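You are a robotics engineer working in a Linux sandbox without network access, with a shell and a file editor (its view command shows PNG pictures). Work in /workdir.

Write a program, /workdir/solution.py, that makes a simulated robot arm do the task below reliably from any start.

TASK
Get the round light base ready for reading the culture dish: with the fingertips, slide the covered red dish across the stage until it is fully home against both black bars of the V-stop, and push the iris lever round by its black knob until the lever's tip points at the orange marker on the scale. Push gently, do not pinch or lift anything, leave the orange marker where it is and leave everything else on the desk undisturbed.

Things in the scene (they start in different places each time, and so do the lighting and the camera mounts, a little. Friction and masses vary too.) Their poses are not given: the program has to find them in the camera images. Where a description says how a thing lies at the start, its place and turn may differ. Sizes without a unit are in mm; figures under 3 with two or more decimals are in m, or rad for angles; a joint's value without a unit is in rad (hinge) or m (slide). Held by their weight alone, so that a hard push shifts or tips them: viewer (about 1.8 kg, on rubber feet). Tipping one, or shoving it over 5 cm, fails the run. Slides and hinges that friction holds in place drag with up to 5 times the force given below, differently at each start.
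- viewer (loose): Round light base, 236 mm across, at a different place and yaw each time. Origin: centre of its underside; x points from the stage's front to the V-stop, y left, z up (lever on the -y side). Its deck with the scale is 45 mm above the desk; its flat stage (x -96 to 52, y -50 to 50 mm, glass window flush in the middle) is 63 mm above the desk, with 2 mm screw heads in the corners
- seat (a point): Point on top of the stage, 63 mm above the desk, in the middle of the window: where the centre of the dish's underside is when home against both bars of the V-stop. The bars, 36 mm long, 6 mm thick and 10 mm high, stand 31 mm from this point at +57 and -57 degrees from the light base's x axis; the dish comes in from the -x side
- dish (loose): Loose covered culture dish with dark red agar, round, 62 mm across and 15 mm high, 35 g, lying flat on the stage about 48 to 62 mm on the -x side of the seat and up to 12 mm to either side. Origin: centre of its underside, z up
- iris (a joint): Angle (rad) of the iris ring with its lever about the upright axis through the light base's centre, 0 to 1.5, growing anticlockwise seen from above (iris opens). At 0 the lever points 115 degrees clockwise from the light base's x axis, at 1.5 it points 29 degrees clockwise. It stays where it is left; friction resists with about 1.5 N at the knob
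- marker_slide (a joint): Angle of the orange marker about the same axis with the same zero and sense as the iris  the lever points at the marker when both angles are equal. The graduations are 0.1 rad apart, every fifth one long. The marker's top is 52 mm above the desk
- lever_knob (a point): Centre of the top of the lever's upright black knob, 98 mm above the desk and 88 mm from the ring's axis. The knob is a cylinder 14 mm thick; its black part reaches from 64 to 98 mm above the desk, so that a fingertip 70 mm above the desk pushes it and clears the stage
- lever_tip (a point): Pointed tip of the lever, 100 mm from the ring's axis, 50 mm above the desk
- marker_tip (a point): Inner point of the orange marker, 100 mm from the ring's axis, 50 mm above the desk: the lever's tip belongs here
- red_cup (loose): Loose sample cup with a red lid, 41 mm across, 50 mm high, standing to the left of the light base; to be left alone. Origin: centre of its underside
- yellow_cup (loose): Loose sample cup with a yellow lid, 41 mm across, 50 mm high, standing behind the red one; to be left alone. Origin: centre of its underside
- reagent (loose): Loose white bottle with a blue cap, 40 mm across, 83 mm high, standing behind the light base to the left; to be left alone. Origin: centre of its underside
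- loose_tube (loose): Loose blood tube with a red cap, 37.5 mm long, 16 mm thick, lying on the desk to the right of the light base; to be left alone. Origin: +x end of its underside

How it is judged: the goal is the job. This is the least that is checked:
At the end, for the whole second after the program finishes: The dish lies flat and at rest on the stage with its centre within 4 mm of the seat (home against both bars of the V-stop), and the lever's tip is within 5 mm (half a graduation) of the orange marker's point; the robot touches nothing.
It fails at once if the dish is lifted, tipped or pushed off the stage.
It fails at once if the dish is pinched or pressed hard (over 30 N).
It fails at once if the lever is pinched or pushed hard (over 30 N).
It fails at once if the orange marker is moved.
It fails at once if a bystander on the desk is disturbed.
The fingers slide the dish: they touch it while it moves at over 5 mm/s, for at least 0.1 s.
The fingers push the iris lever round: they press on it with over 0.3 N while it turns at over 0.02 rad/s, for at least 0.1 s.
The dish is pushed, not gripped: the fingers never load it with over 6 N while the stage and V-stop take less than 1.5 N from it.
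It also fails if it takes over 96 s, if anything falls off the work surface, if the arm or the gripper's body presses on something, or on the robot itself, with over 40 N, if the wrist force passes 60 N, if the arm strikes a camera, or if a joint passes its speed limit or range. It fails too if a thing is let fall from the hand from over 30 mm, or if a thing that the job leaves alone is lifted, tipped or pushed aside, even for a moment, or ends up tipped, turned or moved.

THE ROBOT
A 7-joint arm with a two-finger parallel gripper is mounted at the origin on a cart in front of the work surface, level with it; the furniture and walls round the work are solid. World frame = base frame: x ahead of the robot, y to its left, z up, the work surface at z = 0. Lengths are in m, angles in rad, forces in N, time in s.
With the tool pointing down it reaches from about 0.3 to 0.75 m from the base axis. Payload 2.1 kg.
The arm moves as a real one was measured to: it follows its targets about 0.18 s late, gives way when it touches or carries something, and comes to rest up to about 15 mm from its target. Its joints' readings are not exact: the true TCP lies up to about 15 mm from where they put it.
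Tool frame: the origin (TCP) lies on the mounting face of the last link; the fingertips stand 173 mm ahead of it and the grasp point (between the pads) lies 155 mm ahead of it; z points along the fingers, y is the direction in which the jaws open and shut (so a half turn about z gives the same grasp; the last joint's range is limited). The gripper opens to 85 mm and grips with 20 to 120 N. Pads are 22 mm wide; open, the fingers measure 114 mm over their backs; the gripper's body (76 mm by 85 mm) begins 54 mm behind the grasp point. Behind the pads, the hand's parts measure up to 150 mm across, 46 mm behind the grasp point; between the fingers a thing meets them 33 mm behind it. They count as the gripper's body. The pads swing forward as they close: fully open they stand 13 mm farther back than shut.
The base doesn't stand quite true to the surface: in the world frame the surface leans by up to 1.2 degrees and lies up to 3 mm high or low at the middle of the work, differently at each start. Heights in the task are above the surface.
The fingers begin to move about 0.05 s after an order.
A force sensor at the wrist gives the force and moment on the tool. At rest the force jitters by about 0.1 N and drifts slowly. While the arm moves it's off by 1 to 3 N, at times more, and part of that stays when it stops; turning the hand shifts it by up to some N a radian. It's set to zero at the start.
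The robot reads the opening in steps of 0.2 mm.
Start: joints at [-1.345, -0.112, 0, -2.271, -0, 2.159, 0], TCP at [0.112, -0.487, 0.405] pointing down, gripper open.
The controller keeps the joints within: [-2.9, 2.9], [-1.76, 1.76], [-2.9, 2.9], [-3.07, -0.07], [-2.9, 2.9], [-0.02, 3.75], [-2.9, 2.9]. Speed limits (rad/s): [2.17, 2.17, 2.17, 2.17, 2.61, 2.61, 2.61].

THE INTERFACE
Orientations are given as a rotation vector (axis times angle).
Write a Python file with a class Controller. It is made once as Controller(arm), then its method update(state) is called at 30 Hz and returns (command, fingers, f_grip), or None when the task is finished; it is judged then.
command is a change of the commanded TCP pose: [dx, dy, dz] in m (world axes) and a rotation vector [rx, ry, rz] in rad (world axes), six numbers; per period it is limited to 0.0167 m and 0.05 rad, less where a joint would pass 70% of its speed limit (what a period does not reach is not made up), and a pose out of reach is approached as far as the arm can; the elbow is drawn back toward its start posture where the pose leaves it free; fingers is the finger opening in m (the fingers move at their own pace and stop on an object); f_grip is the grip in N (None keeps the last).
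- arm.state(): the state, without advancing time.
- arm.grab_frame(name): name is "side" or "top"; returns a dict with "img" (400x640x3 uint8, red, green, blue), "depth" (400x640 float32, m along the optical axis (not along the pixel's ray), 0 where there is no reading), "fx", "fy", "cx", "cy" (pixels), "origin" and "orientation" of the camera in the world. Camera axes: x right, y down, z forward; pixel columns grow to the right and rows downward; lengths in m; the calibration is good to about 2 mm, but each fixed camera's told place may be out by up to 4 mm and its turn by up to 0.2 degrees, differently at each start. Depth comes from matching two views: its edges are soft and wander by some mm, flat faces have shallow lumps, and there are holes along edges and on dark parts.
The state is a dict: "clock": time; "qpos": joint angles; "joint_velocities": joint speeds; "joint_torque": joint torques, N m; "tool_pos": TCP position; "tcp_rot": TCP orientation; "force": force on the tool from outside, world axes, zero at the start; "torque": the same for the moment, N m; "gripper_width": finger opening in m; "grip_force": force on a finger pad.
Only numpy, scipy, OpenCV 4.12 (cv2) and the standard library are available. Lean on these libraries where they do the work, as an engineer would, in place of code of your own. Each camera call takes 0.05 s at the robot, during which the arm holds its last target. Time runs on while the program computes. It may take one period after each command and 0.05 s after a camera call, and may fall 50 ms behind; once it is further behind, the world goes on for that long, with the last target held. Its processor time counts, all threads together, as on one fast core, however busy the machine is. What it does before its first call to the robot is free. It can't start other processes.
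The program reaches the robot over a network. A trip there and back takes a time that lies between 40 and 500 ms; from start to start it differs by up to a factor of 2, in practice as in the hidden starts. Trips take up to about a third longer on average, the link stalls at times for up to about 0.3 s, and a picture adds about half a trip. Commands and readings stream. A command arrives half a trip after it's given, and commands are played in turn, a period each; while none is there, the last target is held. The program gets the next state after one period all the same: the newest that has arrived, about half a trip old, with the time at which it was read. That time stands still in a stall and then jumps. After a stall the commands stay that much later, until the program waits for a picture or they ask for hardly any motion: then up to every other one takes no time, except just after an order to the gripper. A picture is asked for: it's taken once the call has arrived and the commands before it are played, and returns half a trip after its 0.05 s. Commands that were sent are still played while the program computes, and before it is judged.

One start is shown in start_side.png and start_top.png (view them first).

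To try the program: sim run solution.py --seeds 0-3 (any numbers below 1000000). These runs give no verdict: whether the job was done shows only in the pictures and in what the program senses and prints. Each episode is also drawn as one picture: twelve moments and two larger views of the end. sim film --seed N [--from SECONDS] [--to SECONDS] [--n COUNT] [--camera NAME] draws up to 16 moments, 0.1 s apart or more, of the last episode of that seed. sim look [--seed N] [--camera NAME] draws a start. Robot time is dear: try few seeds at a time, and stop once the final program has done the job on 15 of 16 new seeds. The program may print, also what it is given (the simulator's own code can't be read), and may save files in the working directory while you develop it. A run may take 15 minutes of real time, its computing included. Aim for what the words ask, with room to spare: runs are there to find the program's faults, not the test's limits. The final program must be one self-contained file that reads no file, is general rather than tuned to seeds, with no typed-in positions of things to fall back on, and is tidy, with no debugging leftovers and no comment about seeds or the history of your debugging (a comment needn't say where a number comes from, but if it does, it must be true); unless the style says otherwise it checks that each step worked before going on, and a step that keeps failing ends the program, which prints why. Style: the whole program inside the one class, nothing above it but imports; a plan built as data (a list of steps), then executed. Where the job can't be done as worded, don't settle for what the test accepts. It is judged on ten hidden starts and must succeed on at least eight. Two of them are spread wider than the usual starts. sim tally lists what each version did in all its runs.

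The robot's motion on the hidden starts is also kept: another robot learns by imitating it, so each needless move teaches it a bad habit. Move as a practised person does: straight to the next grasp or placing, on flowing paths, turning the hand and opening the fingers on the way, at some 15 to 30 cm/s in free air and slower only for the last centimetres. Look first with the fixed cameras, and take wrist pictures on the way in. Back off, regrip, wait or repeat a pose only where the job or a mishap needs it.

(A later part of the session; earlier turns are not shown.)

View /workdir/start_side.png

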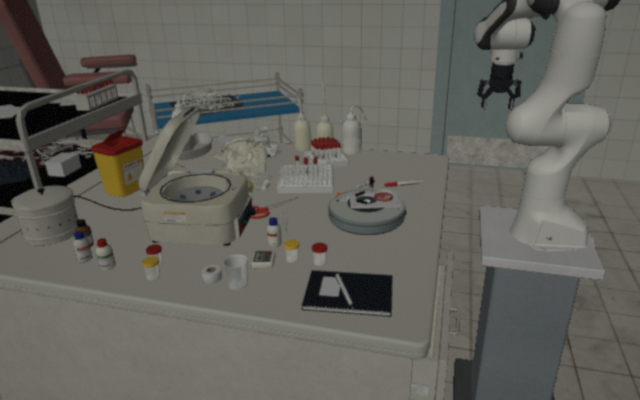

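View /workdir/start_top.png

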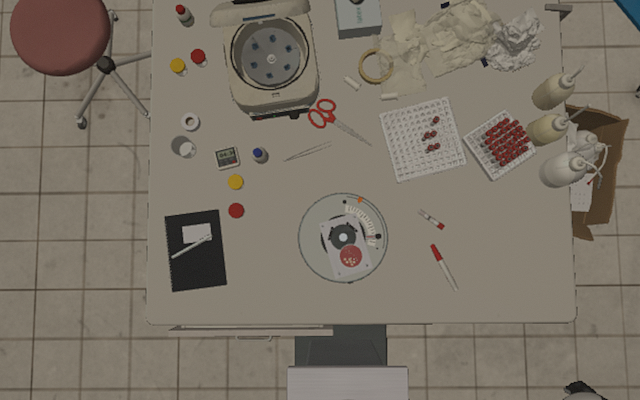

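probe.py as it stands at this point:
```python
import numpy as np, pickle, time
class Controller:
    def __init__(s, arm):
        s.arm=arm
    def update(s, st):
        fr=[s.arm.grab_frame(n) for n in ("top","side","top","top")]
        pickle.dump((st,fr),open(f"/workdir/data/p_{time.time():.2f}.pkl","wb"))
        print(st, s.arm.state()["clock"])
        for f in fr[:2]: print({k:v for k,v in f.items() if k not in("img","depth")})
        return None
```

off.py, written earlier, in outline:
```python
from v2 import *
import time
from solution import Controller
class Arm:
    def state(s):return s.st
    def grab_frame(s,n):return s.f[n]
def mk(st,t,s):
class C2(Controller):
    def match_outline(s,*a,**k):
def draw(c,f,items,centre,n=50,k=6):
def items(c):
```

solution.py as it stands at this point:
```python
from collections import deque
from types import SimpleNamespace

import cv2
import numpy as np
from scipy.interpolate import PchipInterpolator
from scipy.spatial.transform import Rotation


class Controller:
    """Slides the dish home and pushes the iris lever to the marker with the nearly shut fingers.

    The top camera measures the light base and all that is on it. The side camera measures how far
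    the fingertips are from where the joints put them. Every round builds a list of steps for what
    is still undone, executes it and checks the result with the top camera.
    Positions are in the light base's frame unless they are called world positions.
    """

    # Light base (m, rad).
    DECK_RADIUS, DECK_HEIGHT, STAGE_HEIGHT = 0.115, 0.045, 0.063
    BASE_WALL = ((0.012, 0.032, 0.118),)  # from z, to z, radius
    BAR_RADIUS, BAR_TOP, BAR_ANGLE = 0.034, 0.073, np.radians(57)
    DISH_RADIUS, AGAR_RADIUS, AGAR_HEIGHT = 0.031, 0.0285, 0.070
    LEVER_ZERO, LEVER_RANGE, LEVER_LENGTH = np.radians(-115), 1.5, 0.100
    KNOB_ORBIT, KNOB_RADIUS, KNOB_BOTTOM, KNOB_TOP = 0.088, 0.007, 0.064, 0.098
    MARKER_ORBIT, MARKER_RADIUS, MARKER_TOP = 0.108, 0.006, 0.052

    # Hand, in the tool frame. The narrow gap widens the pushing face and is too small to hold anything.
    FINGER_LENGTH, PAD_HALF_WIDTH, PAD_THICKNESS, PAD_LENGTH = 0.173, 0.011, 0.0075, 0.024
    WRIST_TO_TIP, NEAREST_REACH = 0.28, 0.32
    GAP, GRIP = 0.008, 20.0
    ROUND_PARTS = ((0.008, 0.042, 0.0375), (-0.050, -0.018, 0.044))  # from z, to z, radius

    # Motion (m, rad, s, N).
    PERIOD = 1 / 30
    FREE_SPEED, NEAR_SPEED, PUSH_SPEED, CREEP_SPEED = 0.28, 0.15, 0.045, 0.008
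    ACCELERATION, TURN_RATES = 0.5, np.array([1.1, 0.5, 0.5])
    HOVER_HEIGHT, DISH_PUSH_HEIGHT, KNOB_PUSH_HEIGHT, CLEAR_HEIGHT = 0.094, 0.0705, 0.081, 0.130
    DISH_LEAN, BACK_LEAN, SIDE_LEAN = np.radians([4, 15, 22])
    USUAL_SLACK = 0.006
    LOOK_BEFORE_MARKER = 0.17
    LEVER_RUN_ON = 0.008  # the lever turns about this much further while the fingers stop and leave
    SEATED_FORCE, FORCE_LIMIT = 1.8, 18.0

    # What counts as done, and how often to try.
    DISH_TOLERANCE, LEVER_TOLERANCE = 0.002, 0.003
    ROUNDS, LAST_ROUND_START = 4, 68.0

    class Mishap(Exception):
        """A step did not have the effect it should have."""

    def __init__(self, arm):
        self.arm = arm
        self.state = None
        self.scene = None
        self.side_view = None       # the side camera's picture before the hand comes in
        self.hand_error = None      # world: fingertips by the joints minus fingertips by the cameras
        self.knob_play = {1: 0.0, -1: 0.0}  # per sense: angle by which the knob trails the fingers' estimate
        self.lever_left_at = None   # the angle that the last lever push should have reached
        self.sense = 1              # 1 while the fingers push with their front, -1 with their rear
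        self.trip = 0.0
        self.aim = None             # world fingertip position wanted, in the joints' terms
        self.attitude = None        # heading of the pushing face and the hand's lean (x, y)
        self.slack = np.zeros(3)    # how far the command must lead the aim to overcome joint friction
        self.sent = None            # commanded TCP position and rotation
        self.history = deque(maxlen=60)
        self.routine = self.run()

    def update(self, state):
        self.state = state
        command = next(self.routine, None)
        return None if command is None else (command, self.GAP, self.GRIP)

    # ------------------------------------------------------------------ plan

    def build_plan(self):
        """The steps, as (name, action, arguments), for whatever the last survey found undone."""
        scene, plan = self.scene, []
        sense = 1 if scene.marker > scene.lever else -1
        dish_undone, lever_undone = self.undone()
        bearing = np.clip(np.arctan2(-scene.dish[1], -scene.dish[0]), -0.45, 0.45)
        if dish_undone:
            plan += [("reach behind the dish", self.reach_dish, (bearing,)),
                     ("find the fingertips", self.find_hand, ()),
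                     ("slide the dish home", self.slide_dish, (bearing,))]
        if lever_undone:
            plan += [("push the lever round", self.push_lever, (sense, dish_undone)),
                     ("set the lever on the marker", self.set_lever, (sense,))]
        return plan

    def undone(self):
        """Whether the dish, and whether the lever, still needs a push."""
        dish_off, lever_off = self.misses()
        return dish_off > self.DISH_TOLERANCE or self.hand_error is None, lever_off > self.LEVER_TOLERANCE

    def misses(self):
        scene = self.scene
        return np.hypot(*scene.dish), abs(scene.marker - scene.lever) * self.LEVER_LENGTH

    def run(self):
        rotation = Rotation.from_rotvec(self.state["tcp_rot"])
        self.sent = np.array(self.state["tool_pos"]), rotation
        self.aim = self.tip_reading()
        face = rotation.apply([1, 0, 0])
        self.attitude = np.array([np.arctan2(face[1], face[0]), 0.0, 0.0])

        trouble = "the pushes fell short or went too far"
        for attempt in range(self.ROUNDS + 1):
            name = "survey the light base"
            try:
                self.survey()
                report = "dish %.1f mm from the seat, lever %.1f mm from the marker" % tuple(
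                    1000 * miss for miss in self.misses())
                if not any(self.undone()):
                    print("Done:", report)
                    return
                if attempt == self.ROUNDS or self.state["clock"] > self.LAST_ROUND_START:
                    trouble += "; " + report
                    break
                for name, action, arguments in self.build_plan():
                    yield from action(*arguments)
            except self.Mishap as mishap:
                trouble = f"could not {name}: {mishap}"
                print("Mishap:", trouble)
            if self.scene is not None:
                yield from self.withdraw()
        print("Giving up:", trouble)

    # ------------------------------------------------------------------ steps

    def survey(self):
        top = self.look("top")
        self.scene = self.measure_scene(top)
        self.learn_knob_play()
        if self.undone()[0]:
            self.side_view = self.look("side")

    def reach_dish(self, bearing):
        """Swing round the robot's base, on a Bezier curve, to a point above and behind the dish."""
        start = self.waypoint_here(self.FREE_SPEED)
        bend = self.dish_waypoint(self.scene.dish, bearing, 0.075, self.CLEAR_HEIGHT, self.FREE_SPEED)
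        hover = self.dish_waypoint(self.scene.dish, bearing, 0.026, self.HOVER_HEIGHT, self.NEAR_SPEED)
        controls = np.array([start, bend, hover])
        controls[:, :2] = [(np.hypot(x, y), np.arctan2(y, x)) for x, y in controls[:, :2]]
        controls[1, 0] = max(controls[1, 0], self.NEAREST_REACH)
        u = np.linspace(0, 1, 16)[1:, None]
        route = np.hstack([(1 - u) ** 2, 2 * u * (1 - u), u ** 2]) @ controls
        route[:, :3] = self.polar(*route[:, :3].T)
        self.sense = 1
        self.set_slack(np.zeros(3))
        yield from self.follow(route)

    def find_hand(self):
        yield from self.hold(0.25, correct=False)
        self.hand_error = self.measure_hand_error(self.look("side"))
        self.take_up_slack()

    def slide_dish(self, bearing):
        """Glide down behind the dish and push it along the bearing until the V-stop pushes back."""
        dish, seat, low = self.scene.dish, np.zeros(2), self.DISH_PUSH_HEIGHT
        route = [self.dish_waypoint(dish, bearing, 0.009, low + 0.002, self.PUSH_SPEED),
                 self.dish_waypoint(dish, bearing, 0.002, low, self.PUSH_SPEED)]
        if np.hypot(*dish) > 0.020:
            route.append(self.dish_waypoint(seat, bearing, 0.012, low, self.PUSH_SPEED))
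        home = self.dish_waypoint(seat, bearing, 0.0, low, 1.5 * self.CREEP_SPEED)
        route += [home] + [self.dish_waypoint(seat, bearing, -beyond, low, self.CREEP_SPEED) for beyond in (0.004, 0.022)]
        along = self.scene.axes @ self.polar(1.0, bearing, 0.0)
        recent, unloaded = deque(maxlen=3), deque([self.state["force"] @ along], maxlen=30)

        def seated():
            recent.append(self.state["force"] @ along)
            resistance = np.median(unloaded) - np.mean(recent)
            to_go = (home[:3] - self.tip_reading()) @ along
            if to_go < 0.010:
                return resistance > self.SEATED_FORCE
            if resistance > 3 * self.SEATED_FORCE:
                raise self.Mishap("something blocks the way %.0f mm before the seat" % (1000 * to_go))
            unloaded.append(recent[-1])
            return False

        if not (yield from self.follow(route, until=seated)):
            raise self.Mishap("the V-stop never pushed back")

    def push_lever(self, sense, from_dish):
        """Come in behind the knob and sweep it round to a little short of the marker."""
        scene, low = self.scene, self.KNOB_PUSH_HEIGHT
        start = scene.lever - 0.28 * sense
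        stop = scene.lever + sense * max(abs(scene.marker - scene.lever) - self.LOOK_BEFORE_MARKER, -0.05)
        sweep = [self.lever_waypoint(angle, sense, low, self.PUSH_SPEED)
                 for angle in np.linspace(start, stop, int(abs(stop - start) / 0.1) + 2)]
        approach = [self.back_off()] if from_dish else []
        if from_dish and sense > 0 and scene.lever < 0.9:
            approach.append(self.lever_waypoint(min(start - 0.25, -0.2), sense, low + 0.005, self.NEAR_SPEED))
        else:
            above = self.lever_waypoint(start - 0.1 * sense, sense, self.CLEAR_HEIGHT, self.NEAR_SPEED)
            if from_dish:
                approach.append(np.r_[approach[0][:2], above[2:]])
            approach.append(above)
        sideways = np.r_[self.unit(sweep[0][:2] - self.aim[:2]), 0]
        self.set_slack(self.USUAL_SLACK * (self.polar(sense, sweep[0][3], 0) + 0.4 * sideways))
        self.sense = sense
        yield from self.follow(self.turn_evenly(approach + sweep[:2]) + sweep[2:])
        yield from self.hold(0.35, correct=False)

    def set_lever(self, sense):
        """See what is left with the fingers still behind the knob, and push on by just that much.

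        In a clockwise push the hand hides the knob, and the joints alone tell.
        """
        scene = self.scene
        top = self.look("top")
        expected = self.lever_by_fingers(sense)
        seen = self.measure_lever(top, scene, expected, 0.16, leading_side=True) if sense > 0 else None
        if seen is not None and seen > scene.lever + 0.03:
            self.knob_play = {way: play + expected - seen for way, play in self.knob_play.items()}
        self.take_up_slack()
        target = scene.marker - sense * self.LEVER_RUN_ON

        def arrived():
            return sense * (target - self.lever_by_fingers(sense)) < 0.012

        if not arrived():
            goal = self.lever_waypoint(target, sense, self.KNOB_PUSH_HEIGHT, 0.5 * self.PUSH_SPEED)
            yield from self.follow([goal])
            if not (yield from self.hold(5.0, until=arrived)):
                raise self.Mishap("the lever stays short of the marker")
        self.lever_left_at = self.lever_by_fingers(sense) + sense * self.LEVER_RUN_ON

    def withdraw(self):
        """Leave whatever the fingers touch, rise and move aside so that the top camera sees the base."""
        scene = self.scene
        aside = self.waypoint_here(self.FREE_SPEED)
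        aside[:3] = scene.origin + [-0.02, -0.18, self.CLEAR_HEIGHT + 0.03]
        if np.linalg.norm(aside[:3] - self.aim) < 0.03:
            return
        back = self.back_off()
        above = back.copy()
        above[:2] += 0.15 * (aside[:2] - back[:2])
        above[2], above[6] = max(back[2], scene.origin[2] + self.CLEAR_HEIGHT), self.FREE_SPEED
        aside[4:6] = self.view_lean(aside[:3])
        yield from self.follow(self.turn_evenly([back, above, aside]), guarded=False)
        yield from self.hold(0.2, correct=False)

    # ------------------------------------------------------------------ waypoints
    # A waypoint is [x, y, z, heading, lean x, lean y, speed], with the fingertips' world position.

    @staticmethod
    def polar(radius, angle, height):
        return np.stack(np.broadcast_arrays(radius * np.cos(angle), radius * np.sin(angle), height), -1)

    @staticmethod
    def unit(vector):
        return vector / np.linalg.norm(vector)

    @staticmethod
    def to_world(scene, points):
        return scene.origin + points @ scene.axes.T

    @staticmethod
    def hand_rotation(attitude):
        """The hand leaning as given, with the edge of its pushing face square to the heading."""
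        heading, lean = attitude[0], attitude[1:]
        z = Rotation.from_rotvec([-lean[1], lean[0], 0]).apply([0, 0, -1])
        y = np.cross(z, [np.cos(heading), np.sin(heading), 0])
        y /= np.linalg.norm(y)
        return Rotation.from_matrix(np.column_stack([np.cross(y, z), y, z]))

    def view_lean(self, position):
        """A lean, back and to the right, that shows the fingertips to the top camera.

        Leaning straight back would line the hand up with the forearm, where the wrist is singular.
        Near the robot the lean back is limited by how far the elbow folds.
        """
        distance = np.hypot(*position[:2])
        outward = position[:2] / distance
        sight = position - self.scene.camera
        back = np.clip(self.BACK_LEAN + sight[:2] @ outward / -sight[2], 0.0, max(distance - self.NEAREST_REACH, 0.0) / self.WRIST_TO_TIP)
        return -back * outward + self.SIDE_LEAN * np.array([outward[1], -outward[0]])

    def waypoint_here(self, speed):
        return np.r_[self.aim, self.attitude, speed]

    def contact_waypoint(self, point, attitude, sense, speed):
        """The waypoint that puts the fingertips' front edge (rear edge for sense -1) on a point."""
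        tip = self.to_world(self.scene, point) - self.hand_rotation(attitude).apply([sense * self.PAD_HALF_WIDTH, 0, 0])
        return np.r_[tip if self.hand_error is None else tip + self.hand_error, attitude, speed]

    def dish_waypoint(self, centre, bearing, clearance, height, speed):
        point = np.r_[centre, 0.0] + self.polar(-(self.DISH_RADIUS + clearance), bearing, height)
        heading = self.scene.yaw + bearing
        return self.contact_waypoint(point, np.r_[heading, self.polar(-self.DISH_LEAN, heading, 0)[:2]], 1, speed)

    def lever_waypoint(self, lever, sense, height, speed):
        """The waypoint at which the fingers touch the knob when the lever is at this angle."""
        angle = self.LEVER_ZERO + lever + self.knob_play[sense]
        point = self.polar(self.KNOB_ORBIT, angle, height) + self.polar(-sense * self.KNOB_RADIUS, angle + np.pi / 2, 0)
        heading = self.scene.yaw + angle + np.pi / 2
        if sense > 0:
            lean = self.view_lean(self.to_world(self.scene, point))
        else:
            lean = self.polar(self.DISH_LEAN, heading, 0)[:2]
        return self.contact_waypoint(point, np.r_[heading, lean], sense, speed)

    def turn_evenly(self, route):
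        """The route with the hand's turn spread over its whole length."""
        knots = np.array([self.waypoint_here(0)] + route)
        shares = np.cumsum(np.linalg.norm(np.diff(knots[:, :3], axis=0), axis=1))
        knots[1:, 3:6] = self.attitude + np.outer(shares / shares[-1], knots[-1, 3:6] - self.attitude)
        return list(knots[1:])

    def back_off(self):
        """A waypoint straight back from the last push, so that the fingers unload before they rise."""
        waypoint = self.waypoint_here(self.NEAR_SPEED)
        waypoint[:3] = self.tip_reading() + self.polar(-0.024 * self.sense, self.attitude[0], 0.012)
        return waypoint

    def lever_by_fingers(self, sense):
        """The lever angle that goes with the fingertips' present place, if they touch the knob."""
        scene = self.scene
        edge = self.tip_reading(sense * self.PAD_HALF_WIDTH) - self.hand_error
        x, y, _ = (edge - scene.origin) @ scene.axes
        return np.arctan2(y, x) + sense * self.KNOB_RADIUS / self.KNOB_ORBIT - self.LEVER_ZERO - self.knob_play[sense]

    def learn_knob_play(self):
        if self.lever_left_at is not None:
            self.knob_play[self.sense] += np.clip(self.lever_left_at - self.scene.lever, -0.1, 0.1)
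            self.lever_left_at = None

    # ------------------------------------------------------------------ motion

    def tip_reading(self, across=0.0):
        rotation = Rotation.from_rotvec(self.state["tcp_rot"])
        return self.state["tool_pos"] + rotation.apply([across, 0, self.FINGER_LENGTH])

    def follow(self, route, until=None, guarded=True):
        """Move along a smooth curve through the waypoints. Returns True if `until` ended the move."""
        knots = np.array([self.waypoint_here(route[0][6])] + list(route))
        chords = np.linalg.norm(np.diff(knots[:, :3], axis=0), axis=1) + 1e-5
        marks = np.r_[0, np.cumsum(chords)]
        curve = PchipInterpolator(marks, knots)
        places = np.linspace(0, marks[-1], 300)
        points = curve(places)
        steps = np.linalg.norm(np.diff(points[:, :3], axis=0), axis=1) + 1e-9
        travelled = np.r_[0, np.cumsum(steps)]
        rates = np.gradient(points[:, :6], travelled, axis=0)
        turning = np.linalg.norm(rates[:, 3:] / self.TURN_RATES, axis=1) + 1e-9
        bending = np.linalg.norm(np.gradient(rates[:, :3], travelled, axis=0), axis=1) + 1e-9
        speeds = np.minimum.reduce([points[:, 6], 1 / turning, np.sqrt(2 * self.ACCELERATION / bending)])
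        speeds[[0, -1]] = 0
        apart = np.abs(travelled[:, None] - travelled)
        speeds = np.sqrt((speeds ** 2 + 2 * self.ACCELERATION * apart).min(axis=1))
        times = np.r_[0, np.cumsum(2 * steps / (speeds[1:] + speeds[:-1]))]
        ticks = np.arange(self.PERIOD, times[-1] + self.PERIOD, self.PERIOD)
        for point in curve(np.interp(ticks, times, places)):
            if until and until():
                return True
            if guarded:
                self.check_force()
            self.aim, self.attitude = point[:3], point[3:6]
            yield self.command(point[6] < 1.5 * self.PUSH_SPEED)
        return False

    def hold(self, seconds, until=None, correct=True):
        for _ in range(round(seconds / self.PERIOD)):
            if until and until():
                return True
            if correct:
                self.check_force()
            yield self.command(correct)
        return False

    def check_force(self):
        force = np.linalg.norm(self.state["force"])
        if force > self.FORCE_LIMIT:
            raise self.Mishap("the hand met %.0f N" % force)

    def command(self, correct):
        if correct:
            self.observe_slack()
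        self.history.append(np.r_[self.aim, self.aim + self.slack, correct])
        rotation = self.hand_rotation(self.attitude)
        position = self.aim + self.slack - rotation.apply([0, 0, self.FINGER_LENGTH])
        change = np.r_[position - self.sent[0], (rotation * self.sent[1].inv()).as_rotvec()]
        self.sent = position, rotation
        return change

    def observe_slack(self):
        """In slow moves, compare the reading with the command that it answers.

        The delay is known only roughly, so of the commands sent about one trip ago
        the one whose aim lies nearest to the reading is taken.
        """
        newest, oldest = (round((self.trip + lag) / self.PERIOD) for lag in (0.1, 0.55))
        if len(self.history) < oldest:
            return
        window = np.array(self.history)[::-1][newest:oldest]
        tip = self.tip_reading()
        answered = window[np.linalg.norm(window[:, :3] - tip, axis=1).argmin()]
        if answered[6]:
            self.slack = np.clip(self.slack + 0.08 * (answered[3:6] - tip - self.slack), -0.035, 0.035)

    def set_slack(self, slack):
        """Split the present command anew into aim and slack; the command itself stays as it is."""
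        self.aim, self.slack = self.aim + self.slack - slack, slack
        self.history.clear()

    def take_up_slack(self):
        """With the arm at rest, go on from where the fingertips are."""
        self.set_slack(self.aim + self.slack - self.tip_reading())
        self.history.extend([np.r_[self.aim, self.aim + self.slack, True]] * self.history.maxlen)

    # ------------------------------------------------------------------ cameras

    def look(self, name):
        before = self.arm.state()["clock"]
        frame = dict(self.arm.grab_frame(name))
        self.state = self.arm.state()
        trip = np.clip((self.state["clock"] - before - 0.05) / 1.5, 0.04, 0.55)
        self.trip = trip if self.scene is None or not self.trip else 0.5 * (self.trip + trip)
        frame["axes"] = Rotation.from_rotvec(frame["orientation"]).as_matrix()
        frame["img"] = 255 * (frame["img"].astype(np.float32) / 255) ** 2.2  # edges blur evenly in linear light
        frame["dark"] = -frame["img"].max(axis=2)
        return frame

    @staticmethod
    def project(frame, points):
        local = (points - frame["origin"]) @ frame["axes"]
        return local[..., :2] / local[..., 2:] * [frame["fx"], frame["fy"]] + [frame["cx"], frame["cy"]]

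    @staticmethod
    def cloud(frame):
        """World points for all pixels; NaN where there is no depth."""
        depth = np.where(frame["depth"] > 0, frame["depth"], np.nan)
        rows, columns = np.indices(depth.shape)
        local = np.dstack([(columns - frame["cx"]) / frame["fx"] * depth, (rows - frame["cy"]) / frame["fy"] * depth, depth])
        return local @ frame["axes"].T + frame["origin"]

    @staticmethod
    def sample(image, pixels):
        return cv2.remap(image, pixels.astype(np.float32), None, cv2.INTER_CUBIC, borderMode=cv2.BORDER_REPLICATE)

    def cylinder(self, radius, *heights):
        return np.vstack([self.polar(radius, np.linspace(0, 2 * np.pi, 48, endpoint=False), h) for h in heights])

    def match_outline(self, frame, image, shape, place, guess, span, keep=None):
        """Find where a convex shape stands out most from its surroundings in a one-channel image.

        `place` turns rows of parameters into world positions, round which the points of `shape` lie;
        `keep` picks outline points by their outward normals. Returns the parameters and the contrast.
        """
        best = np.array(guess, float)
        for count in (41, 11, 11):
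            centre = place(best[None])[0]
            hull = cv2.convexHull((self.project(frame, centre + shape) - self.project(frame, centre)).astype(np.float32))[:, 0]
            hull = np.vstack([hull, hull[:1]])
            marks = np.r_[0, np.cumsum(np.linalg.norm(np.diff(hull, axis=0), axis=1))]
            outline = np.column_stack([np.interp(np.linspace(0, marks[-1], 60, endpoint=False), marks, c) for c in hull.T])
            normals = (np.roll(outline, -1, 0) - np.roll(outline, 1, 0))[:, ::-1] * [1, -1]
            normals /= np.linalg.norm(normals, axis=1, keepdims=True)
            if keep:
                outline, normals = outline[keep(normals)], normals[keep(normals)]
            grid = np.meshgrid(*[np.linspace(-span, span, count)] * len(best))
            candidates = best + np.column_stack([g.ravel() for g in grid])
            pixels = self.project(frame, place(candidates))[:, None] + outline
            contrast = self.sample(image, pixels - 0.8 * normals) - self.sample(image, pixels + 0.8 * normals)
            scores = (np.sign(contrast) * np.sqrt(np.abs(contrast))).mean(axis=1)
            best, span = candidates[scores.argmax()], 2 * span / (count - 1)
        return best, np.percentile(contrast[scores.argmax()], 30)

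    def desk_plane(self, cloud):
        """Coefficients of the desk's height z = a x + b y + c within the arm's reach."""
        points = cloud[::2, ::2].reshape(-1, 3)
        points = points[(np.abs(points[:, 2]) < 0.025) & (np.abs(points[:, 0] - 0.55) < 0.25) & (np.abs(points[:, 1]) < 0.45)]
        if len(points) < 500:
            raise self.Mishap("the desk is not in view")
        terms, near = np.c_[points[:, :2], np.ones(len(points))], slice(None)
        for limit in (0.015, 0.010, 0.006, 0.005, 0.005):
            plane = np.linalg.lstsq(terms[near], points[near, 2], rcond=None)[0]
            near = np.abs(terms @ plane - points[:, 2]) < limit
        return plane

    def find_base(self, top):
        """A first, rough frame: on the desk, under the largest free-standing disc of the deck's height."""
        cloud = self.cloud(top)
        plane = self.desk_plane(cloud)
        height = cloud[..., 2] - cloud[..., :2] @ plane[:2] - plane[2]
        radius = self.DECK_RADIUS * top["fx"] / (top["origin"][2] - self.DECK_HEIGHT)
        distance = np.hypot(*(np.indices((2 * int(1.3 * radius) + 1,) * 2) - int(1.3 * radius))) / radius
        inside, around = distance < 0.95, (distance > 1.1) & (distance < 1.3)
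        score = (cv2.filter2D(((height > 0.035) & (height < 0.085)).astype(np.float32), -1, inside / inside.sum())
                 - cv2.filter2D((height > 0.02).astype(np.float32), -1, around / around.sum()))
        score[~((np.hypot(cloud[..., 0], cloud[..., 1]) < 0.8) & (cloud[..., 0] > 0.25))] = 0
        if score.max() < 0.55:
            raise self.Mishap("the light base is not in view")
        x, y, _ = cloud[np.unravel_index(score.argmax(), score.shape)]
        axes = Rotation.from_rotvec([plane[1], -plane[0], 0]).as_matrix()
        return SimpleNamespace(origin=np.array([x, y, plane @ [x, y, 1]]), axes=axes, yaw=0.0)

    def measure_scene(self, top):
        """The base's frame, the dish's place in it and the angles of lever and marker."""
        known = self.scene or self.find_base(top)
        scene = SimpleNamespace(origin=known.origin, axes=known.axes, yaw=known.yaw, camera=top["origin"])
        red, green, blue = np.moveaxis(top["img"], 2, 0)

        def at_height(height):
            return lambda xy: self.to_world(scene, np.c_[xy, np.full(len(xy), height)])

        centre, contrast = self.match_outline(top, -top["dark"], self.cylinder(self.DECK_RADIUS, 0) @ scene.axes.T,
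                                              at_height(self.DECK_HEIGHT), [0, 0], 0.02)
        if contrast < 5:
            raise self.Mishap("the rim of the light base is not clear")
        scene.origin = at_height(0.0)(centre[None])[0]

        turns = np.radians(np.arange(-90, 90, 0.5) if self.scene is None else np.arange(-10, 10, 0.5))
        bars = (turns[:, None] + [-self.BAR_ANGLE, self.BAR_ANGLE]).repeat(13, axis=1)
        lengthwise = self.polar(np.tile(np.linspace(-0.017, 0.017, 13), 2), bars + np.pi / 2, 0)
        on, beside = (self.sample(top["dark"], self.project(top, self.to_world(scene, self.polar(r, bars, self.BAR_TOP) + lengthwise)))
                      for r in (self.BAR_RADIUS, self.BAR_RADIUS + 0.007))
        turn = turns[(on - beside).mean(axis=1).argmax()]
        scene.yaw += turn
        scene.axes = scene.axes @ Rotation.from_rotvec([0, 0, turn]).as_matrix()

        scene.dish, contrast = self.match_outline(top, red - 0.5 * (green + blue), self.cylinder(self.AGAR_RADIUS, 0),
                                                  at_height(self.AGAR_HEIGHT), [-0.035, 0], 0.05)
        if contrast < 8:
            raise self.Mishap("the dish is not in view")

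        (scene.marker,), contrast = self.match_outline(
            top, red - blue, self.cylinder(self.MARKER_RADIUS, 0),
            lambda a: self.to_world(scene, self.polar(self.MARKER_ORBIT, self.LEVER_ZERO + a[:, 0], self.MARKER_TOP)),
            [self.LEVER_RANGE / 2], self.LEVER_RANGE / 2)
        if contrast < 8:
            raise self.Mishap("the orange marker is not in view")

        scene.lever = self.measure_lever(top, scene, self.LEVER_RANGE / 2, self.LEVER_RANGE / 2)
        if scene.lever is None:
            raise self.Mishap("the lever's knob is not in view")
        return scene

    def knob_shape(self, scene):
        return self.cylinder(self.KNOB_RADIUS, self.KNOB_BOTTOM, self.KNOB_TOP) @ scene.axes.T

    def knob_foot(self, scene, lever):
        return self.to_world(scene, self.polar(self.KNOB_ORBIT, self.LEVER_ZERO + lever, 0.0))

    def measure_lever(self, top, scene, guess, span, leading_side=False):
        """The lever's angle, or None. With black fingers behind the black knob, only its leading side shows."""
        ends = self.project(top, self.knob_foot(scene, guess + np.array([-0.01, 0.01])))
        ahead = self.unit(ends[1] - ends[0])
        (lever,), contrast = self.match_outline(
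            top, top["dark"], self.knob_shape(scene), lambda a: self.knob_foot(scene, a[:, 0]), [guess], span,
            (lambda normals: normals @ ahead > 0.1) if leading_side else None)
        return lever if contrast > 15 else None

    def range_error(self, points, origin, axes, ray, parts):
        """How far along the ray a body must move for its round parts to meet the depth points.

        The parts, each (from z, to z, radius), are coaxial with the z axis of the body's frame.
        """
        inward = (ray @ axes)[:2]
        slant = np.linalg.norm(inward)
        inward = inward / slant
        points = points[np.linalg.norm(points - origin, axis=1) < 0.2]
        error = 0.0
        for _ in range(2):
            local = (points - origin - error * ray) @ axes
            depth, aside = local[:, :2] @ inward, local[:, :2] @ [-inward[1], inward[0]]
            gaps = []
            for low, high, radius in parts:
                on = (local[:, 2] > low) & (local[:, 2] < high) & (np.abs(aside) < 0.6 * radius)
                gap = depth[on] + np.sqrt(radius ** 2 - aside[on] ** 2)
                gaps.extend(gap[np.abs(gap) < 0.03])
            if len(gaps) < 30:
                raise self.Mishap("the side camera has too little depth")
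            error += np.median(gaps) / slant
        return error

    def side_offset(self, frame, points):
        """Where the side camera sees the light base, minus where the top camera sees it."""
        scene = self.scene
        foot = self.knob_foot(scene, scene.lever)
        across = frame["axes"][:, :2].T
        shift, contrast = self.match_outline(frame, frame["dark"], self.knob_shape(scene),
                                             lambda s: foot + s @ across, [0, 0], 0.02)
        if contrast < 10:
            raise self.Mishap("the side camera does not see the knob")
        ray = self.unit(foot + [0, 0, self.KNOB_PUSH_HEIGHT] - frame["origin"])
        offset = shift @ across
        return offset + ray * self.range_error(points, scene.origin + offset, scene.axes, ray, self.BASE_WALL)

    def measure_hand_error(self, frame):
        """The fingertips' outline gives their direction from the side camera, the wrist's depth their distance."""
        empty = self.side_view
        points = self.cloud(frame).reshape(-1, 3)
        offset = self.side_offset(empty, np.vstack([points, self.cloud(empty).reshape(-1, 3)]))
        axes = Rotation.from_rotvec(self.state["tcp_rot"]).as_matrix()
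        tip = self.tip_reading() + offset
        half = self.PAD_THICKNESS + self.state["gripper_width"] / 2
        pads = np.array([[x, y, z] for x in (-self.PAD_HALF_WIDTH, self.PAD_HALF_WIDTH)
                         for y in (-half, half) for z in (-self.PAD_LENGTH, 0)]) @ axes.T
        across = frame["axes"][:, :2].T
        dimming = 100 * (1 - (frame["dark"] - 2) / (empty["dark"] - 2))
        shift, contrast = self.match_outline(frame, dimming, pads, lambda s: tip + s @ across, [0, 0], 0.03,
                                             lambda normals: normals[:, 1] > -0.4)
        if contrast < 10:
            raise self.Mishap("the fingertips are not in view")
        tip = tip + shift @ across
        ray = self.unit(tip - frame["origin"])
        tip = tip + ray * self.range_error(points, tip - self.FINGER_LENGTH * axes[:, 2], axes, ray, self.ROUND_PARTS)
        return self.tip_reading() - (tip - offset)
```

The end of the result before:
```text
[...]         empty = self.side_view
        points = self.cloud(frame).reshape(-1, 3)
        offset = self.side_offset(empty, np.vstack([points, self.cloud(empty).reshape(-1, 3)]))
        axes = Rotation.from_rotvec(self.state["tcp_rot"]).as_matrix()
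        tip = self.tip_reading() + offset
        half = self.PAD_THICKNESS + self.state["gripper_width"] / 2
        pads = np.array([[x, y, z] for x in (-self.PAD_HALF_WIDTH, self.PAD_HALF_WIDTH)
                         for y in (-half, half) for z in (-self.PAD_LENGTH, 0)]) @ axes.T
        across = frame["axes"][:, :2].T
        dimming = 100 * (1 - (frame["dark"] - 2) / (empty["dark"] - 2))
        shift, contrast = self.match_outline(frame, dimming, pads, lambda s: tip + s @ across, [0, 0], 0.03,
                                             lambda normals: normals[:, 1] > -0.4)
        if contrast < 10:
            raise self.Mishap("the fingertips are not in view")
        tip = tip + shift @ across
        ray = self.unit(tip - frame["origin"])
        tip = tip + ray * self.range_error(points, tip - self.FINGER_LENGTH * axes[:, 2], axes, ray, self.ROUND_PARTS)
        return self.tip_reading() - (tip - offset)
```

```bash
cd /workdir; python3 - <<'E'
s=open('solution.py').read()
def rep(a,b):
    global s
    assert s.count(a)==1,a
    s=s.replace(a,b)
rep("DECK_RADIUS, DECK_HEIGHT, STAGE_HEIGHT = 0.115, 0.045, 0.063","DECK_RADIUS, DECK_HEIGHT = 0.115, 0.045")
rep("        self.state = state\n","        self.stalled = self.state is not None and state[\"clock\"] == self.state[\"clock\"]\n        self.state = state\n")
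rep("        self.scene = None\n","        self.stalled = False        # no new reading has come in\n        self.scene = None\n")
rep("        self.trip = 0.0\n","        self.trip = 0.0             # time there and back over the network\n")
rep("if len(self.history) < oldest:","if self.stalled or len(self.history) < oldest:")
rep("        return plan\n",'        return plan + [("move aside", self.withdraw, ())]\n')
rep('''            if self.scene is not None:
                yield from self.withdraw()
''','''                if self.scene is not None:
                    yield from self.withdraw()
''')
rep("self.trip = trip if self.scene is None or not self.trip else 0.5 * (self.trip + trip)","self.trip = 0.5 * (self.trip + trip) if self.side_view else trip")
rep("    USUAL_SLACK = 0.006\n    LOOK_BEFORE_MARKER = 0.17\n    LEVER_RUN_ON = 0.008  #","    USUAL_SLACK = 0.006        # joint friction keeps the fingertips about this far behind their target\n    LOOK_BEFORE_MARKER = 0.17  # the sweep stops this angle short of the marker for a picture\n    LEVER_RUN_ON = 0.008       #")
rep("contrast > 15 else","contrast > 10 else")
rep("    def survey(self):\n",'    def survey(self):\n        """Measure the scene from above, and take the empty side view if the dish is to be pushed."""\n')
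rep("    def find_hand(self):\n",'    def find_hand(self):\n        """Let the arm settle and measure where the fingertips really are."""\n')
rep("    def command(self, correct):\n",'    def command(self, correct):\n        """The change of commanded TCP pose that goes with the present aim, slack and attitude."""\n')
rep("    def learn_knob_play(self):\n",'    def learn_knob_play(self):\n        """Let a further push allow for the angle by which the last one missed."""\n')
rep("        route += [home] + [self.dish_waypoint(seat, bearing, -beyond, low, self.CREEP_SPEED) for beyond in (0.004, 0.022)]\n","        route.append(home)\n        route += [self.dish_waypoint(seat, bearing, -beyond, low, self.CREEP_SPEED) for beyond in (0.004, 0.022)]\n")
rep("        tip = self.to_world(self.scene, point) - self.hand_rotation(attitude).apply([sense * self.PAD_HALF_WIDTH, 0, 0])\n","        edge = self.hand_rotation(attitude).apply([sense * self.PAD_HALF_WIDTH, 0, 0])\n        tip = self.to_world(self.scene, point) - edge\n")
rep("        local = np.dstack([(columns - frame[\"cx\"]) / frame[\"fx\"] * depth, (rows - frame[\"cy\"]) / frame[\"fy\"] * depth, depth])\n","        right, down = (columns - frame[\"cx\"]) / frame[\"fx\"], (rows - frame[\"cy\"]) / frame[\"fy\"]\n        local = np.dstack([right * depth, down * depth, depth])\n")
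rep("            hull = cv2.convexHull((self.project(frame, centre + shape) - self.project(frame, centre)).astype(np.float32))[:, 0]\n","            corners = self.project(frame, centre + shape) - self.project(frame, centre)\n            hull = cv2.convexHull(corners.astype(np.float32))[:, 0]\n")
rep("            outline = np.column_stack([np.interp(np.linspace(0, marks[-1], 60, endpoint=False), marks, c) for c in hull.T])\n","            places = np.linspace(0, marks[-1], 60, endpoint=False)\n            outline = np.column_stack([np.interp(places, marks, coordinate) for coordinate in hull.T])\n")
rep("        points = points[(np.abs(points[:, 2]) < 0.025) & (np.abs(points[:, 0] - 0.55) < 0.25) & (np.abs(points[:, 1]) < 0.45)]\n","        x, y, z = points.T\n        points = points[(x > 0.3) & (x < 0.8) & (np.abs(y) < 0.45) & (np.abs(z) < 0.025)]\n")
rep("""        on, beside = (self.sample(top["dark"], self.project(top, self.to_world(scene, self.polar(r, bars, self.BAR_TOP) + lengthwise)))
                      for r in (self.BAR_RADIUS, self.BAR_RADIUS + 0.007))
""","""        lines = (self.polar(radius, bars, self.BAR_TOP) + lengthwise
                 for radius in (self.BAR_RADIUS, self.BAR_RADIUS + 0.007))
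        on, beside = (self.sample(top["dark"], self.project(top, self.to_world(scene, line))) for line in lines)
""")
rep("        point = self.polar(self.KNOB_ORBIT, angle, height) + self.polar(-sense * self.KNOB_RADIUS, angle + np.pi / 2, 0)\n","        point = self.polar(self.KNOB_ORBIT, angle, height) - self.polar(sense * self.KNOB_RADIUS, angle + np.pi / 2, 0)\n")
rep("        back = np.clip(self.BACK_LEAN + sight[:2] @ outward / -sight[2], 0.0, max(distance - self.NEAREST_REACH, 0.0) / self.WRIST_TO_TIP)\n","        most = max(distance - self.NEAREST_REACH, 0.0) / self.WRIST_TO_TIP\n        back = np.clip(self.BACK_LEAN + sight[:2] @ outward / -sight[2], 0.0, most)\n")
open('solution.py','w').write(s)
E
awk 'length>120{print FNR": "$0}' solution.py; python3 scr.py | tail -1; sim run solution.py --seeds 200-203
```

```text
[-1.12 -0.4  -0.25 -2.99 -0.28  2.46 -2.69] [ 0.12  0.56  0.81 -2.07  1.15  2.88  1.37] 0.7311561379505988 0.5364323110944045
seed 200: ran (18.22 s, 0.18 s of it while the program computed)
  peaks (forces smoothed over 0.04 s; joint_speed as a share of its limit): {'wrist_N': 5.12, 'joint_speed': 0.55}
  printed:
    Done: dish 0.2 mm from the seat, lever 0.8 mm from the marker
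seed 201: ran (17.84 s, 0.18 s of it while the program computed)
  peaks (forces smoothed over 0.04 s; joint_speed as a share of its limit): {'wrist_N': 5.13, 'joint_speed': 0.48}
  printed:
    Done: dish 0.3 mm from the seat, lever 0.6 mm from the marker
seed 202: ran (17.64 s, 0.19 s of it while the program computed)
  peaks (forces smoothed over 0.04 s; joint_speed as a share of its limit): {'wrist_N': 3.39, 'joint_speed': 0.47}
  printed:
    Done: dish 0.1 mm from the seat, lever 0.4 mm from the marker
seed 203: ran (18.14 s, 0.16 s of it while the program computed)
  peaks (forces smoothed over 0.04 s; joint_speed as a share of its limit): {'wrist_N': 3.91, 'joint_speed': 0.54}
  printed:
    Done: dish 0.4 mm from the seat, lever 0.6 mm from the marker
seed 200 drawn, picture: /workdir/pics/film_21_200.png
seed 201 drawn, picture: /workdir/pics/film_21_201.png
seed 202 drawn, picture: /workdir/pics/film_21_202.png
seed 203 drawn, picture: /workdir/pics/film_21_203.png
4 run
```

```bash
cd /workdir; sim film --seed 201 --from 5 --to 16 --n 16 --camera side; sim run solution.py --seeds 204-209
```

View /workdir/pics/film_21_201.png

```text
picture: /workdir/pics/part_0_201.png
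seed 204: ran (19.07 s, 0.16 s of it while the program computed)
  peaks (forces smoothed over 0.04 s; joint_speed as a share of its limit): {'wrist_N': 4.94, 'joint_speed': 0.48}
  printed:
    Done: dish 0.4 mm from the seat, lever 0.3 mm from the marker
seed 205: ran (4.61 s, 0.29 s of it while the program computed)
  peaks (forces smoothed over 0.04 s; joint_speed as a share of its limit): {'wrist_N': 0.11, 'joint_speed': 0.0}
  printed:
    Mishap: could not survey the light base: the rim of the light base is not clear
    Mishap: could not survey the light base: the rim of the light base is not clear
    Mishap: could not survey the light base: the rim of the light base is not clear
    Mishap: could not survey the light base: the rim of the light base is not clear
    Mishap: could not survey the light base: the rim of the light base is not clear
    Giving up: could not survey the light base: the rim of the light base is not clear
seed 206: ran (17.01 s, 0.16 s of it while the program computed)
  peaks (forces smoothed over 0.04 s; joint_speed as a share of its limit): {'wrist_N': 3.85, 'joint_speed': 0.51}
  printed:
    Done: dish 0.2 mm from the seat, lever 0.1 mm from the marker
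seed 207: ran (17.67 s, 0.15 s of it while the program computed)
  peaks (forces smoothed over 0.04 s; joint_speed as a share of its limit): {'wrist_N': 3.58, 'joint_speed': 0.4}
  printed:
    Done: dish 0.6 mm from the seat, lever 0.6 mm from the marker
seed 208: ran (19.35 s, 0.17 s of it while the program computed)
  peaks (forces smoothed over 0.04 s; joint_speed as a share of its limit): {'wrist_N': 5.31, 'joint_speed': 0.43}
  printed:
    Done: dish 0.1 mm from the seat, lever 0.3 mm from the marker
seed 209: ran (18.16 s, 0.14 s of it while the program computed)
  peaks (forces smoothed over 0.04 s; joint_speed as a share of its limit): {'wrist_N': 4.86, 'joint_speed': 0.54}
  printed:
    Done: dish 0.4 mm from the seat, lever 1.7 mm from the marker
seed 204 drawn, picture: /workdir/pics/film_27_204.png
seed 206 drawn, picture: /workdir/pics/film_27_206.png
seed 207 drawn, picture: /workdir/pics/film_27_207.png
seed 208 drawn, picture: /workdir/pics/film_27_208.png
seed 209 drawn, picture: /workdir/pics/film_27_209.png
6 run
```

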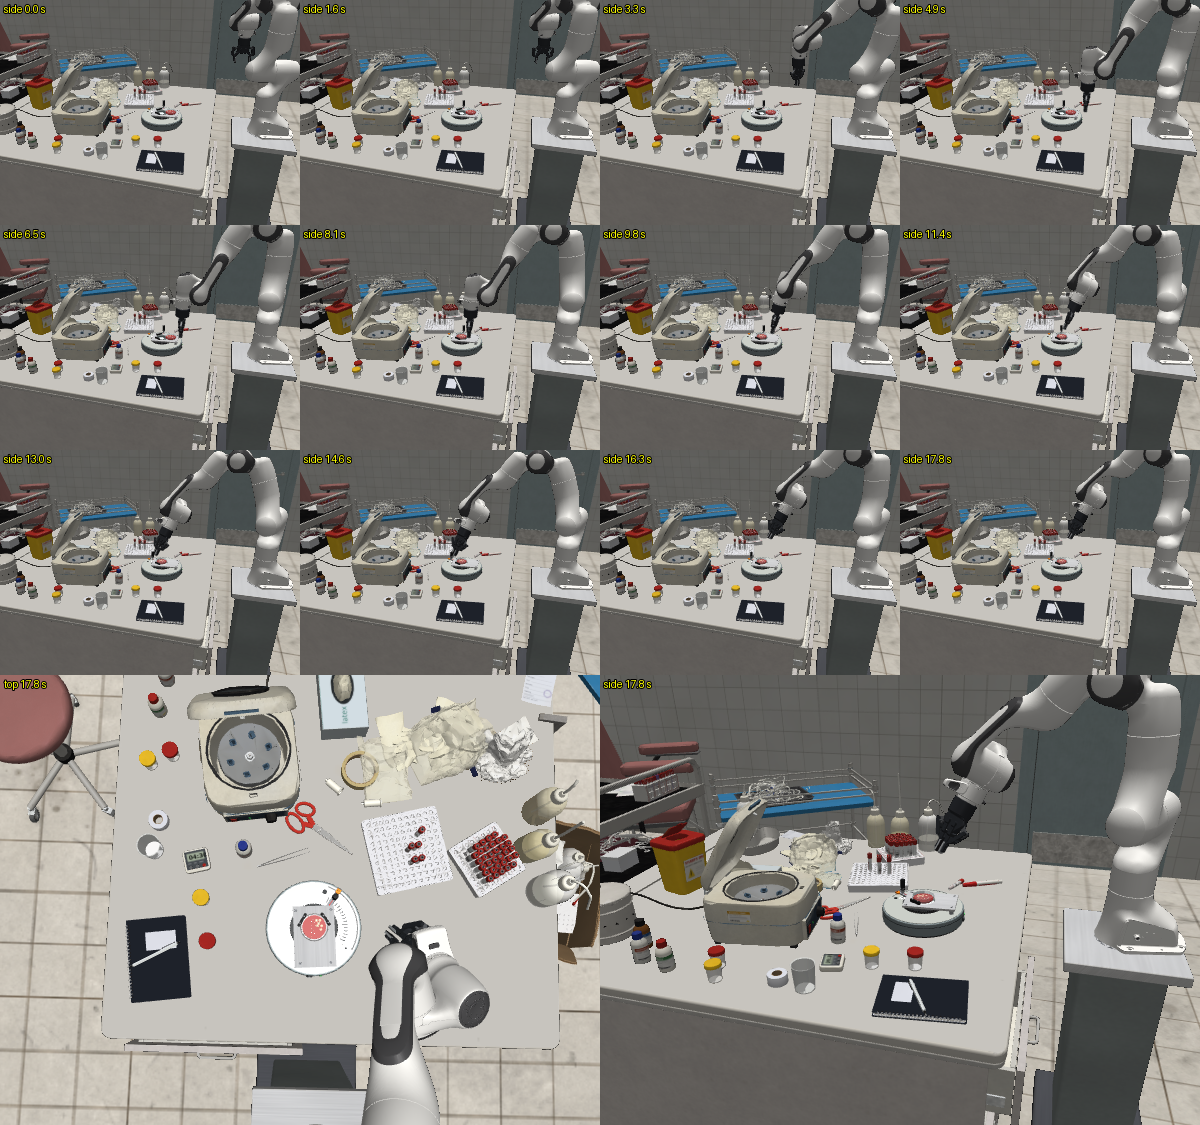

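```bash
cd /workdir; sim run probe.py --seeds 205 >/dev/null; cat > d1.py <<'E'
from off import *
from types import SimpleNamespace as N
for st,fr in D:
    a,c=mk(st,fr[0],fr[1]);c.con=[];top=c.look('top');k=c.find_base(top)
    try:c.survey();print(k.origin*1e3,c.scene.origin*1e3,c.con)
    except Exception as e:print(k.origin*1e3,e,c.con)
im=draw(c,fr[0],[c.to_world(k,c.cylinder(.115,.045))],k.origin,70,6);cv2.imwrite('a.png',np.hstack([im,cv2.resize(fr[0]['img'][...,::-1],(1344,840))]))
E
python3 d1.py
```

View /workdir/a.png

```text
[521.4  16.1   1.9] [521.9  16.9   1.9] [26, 49, 69, 74]
[548.9  63.7  -3.2] [552.9  64.2  -3.1] [50, 55, 83, 88]
[537.9   0.7  -0.3] [543.4   1.6  -0.3] [29, 50, 81, 69]
[502.  -67.1   6.3] [503.8 -67.1   6.3] [20, 42, 73, 58]
[517.9  13.7  -1.5] [522.6  15.6  -1.5] [50, 68, 74, 79]
[490.1 150.3   2.9] [488.3 155.8   2.9] [46, 53, 73, 65]
[526.1  44.9   7.9] the rim of the light base is not clear [3]
```

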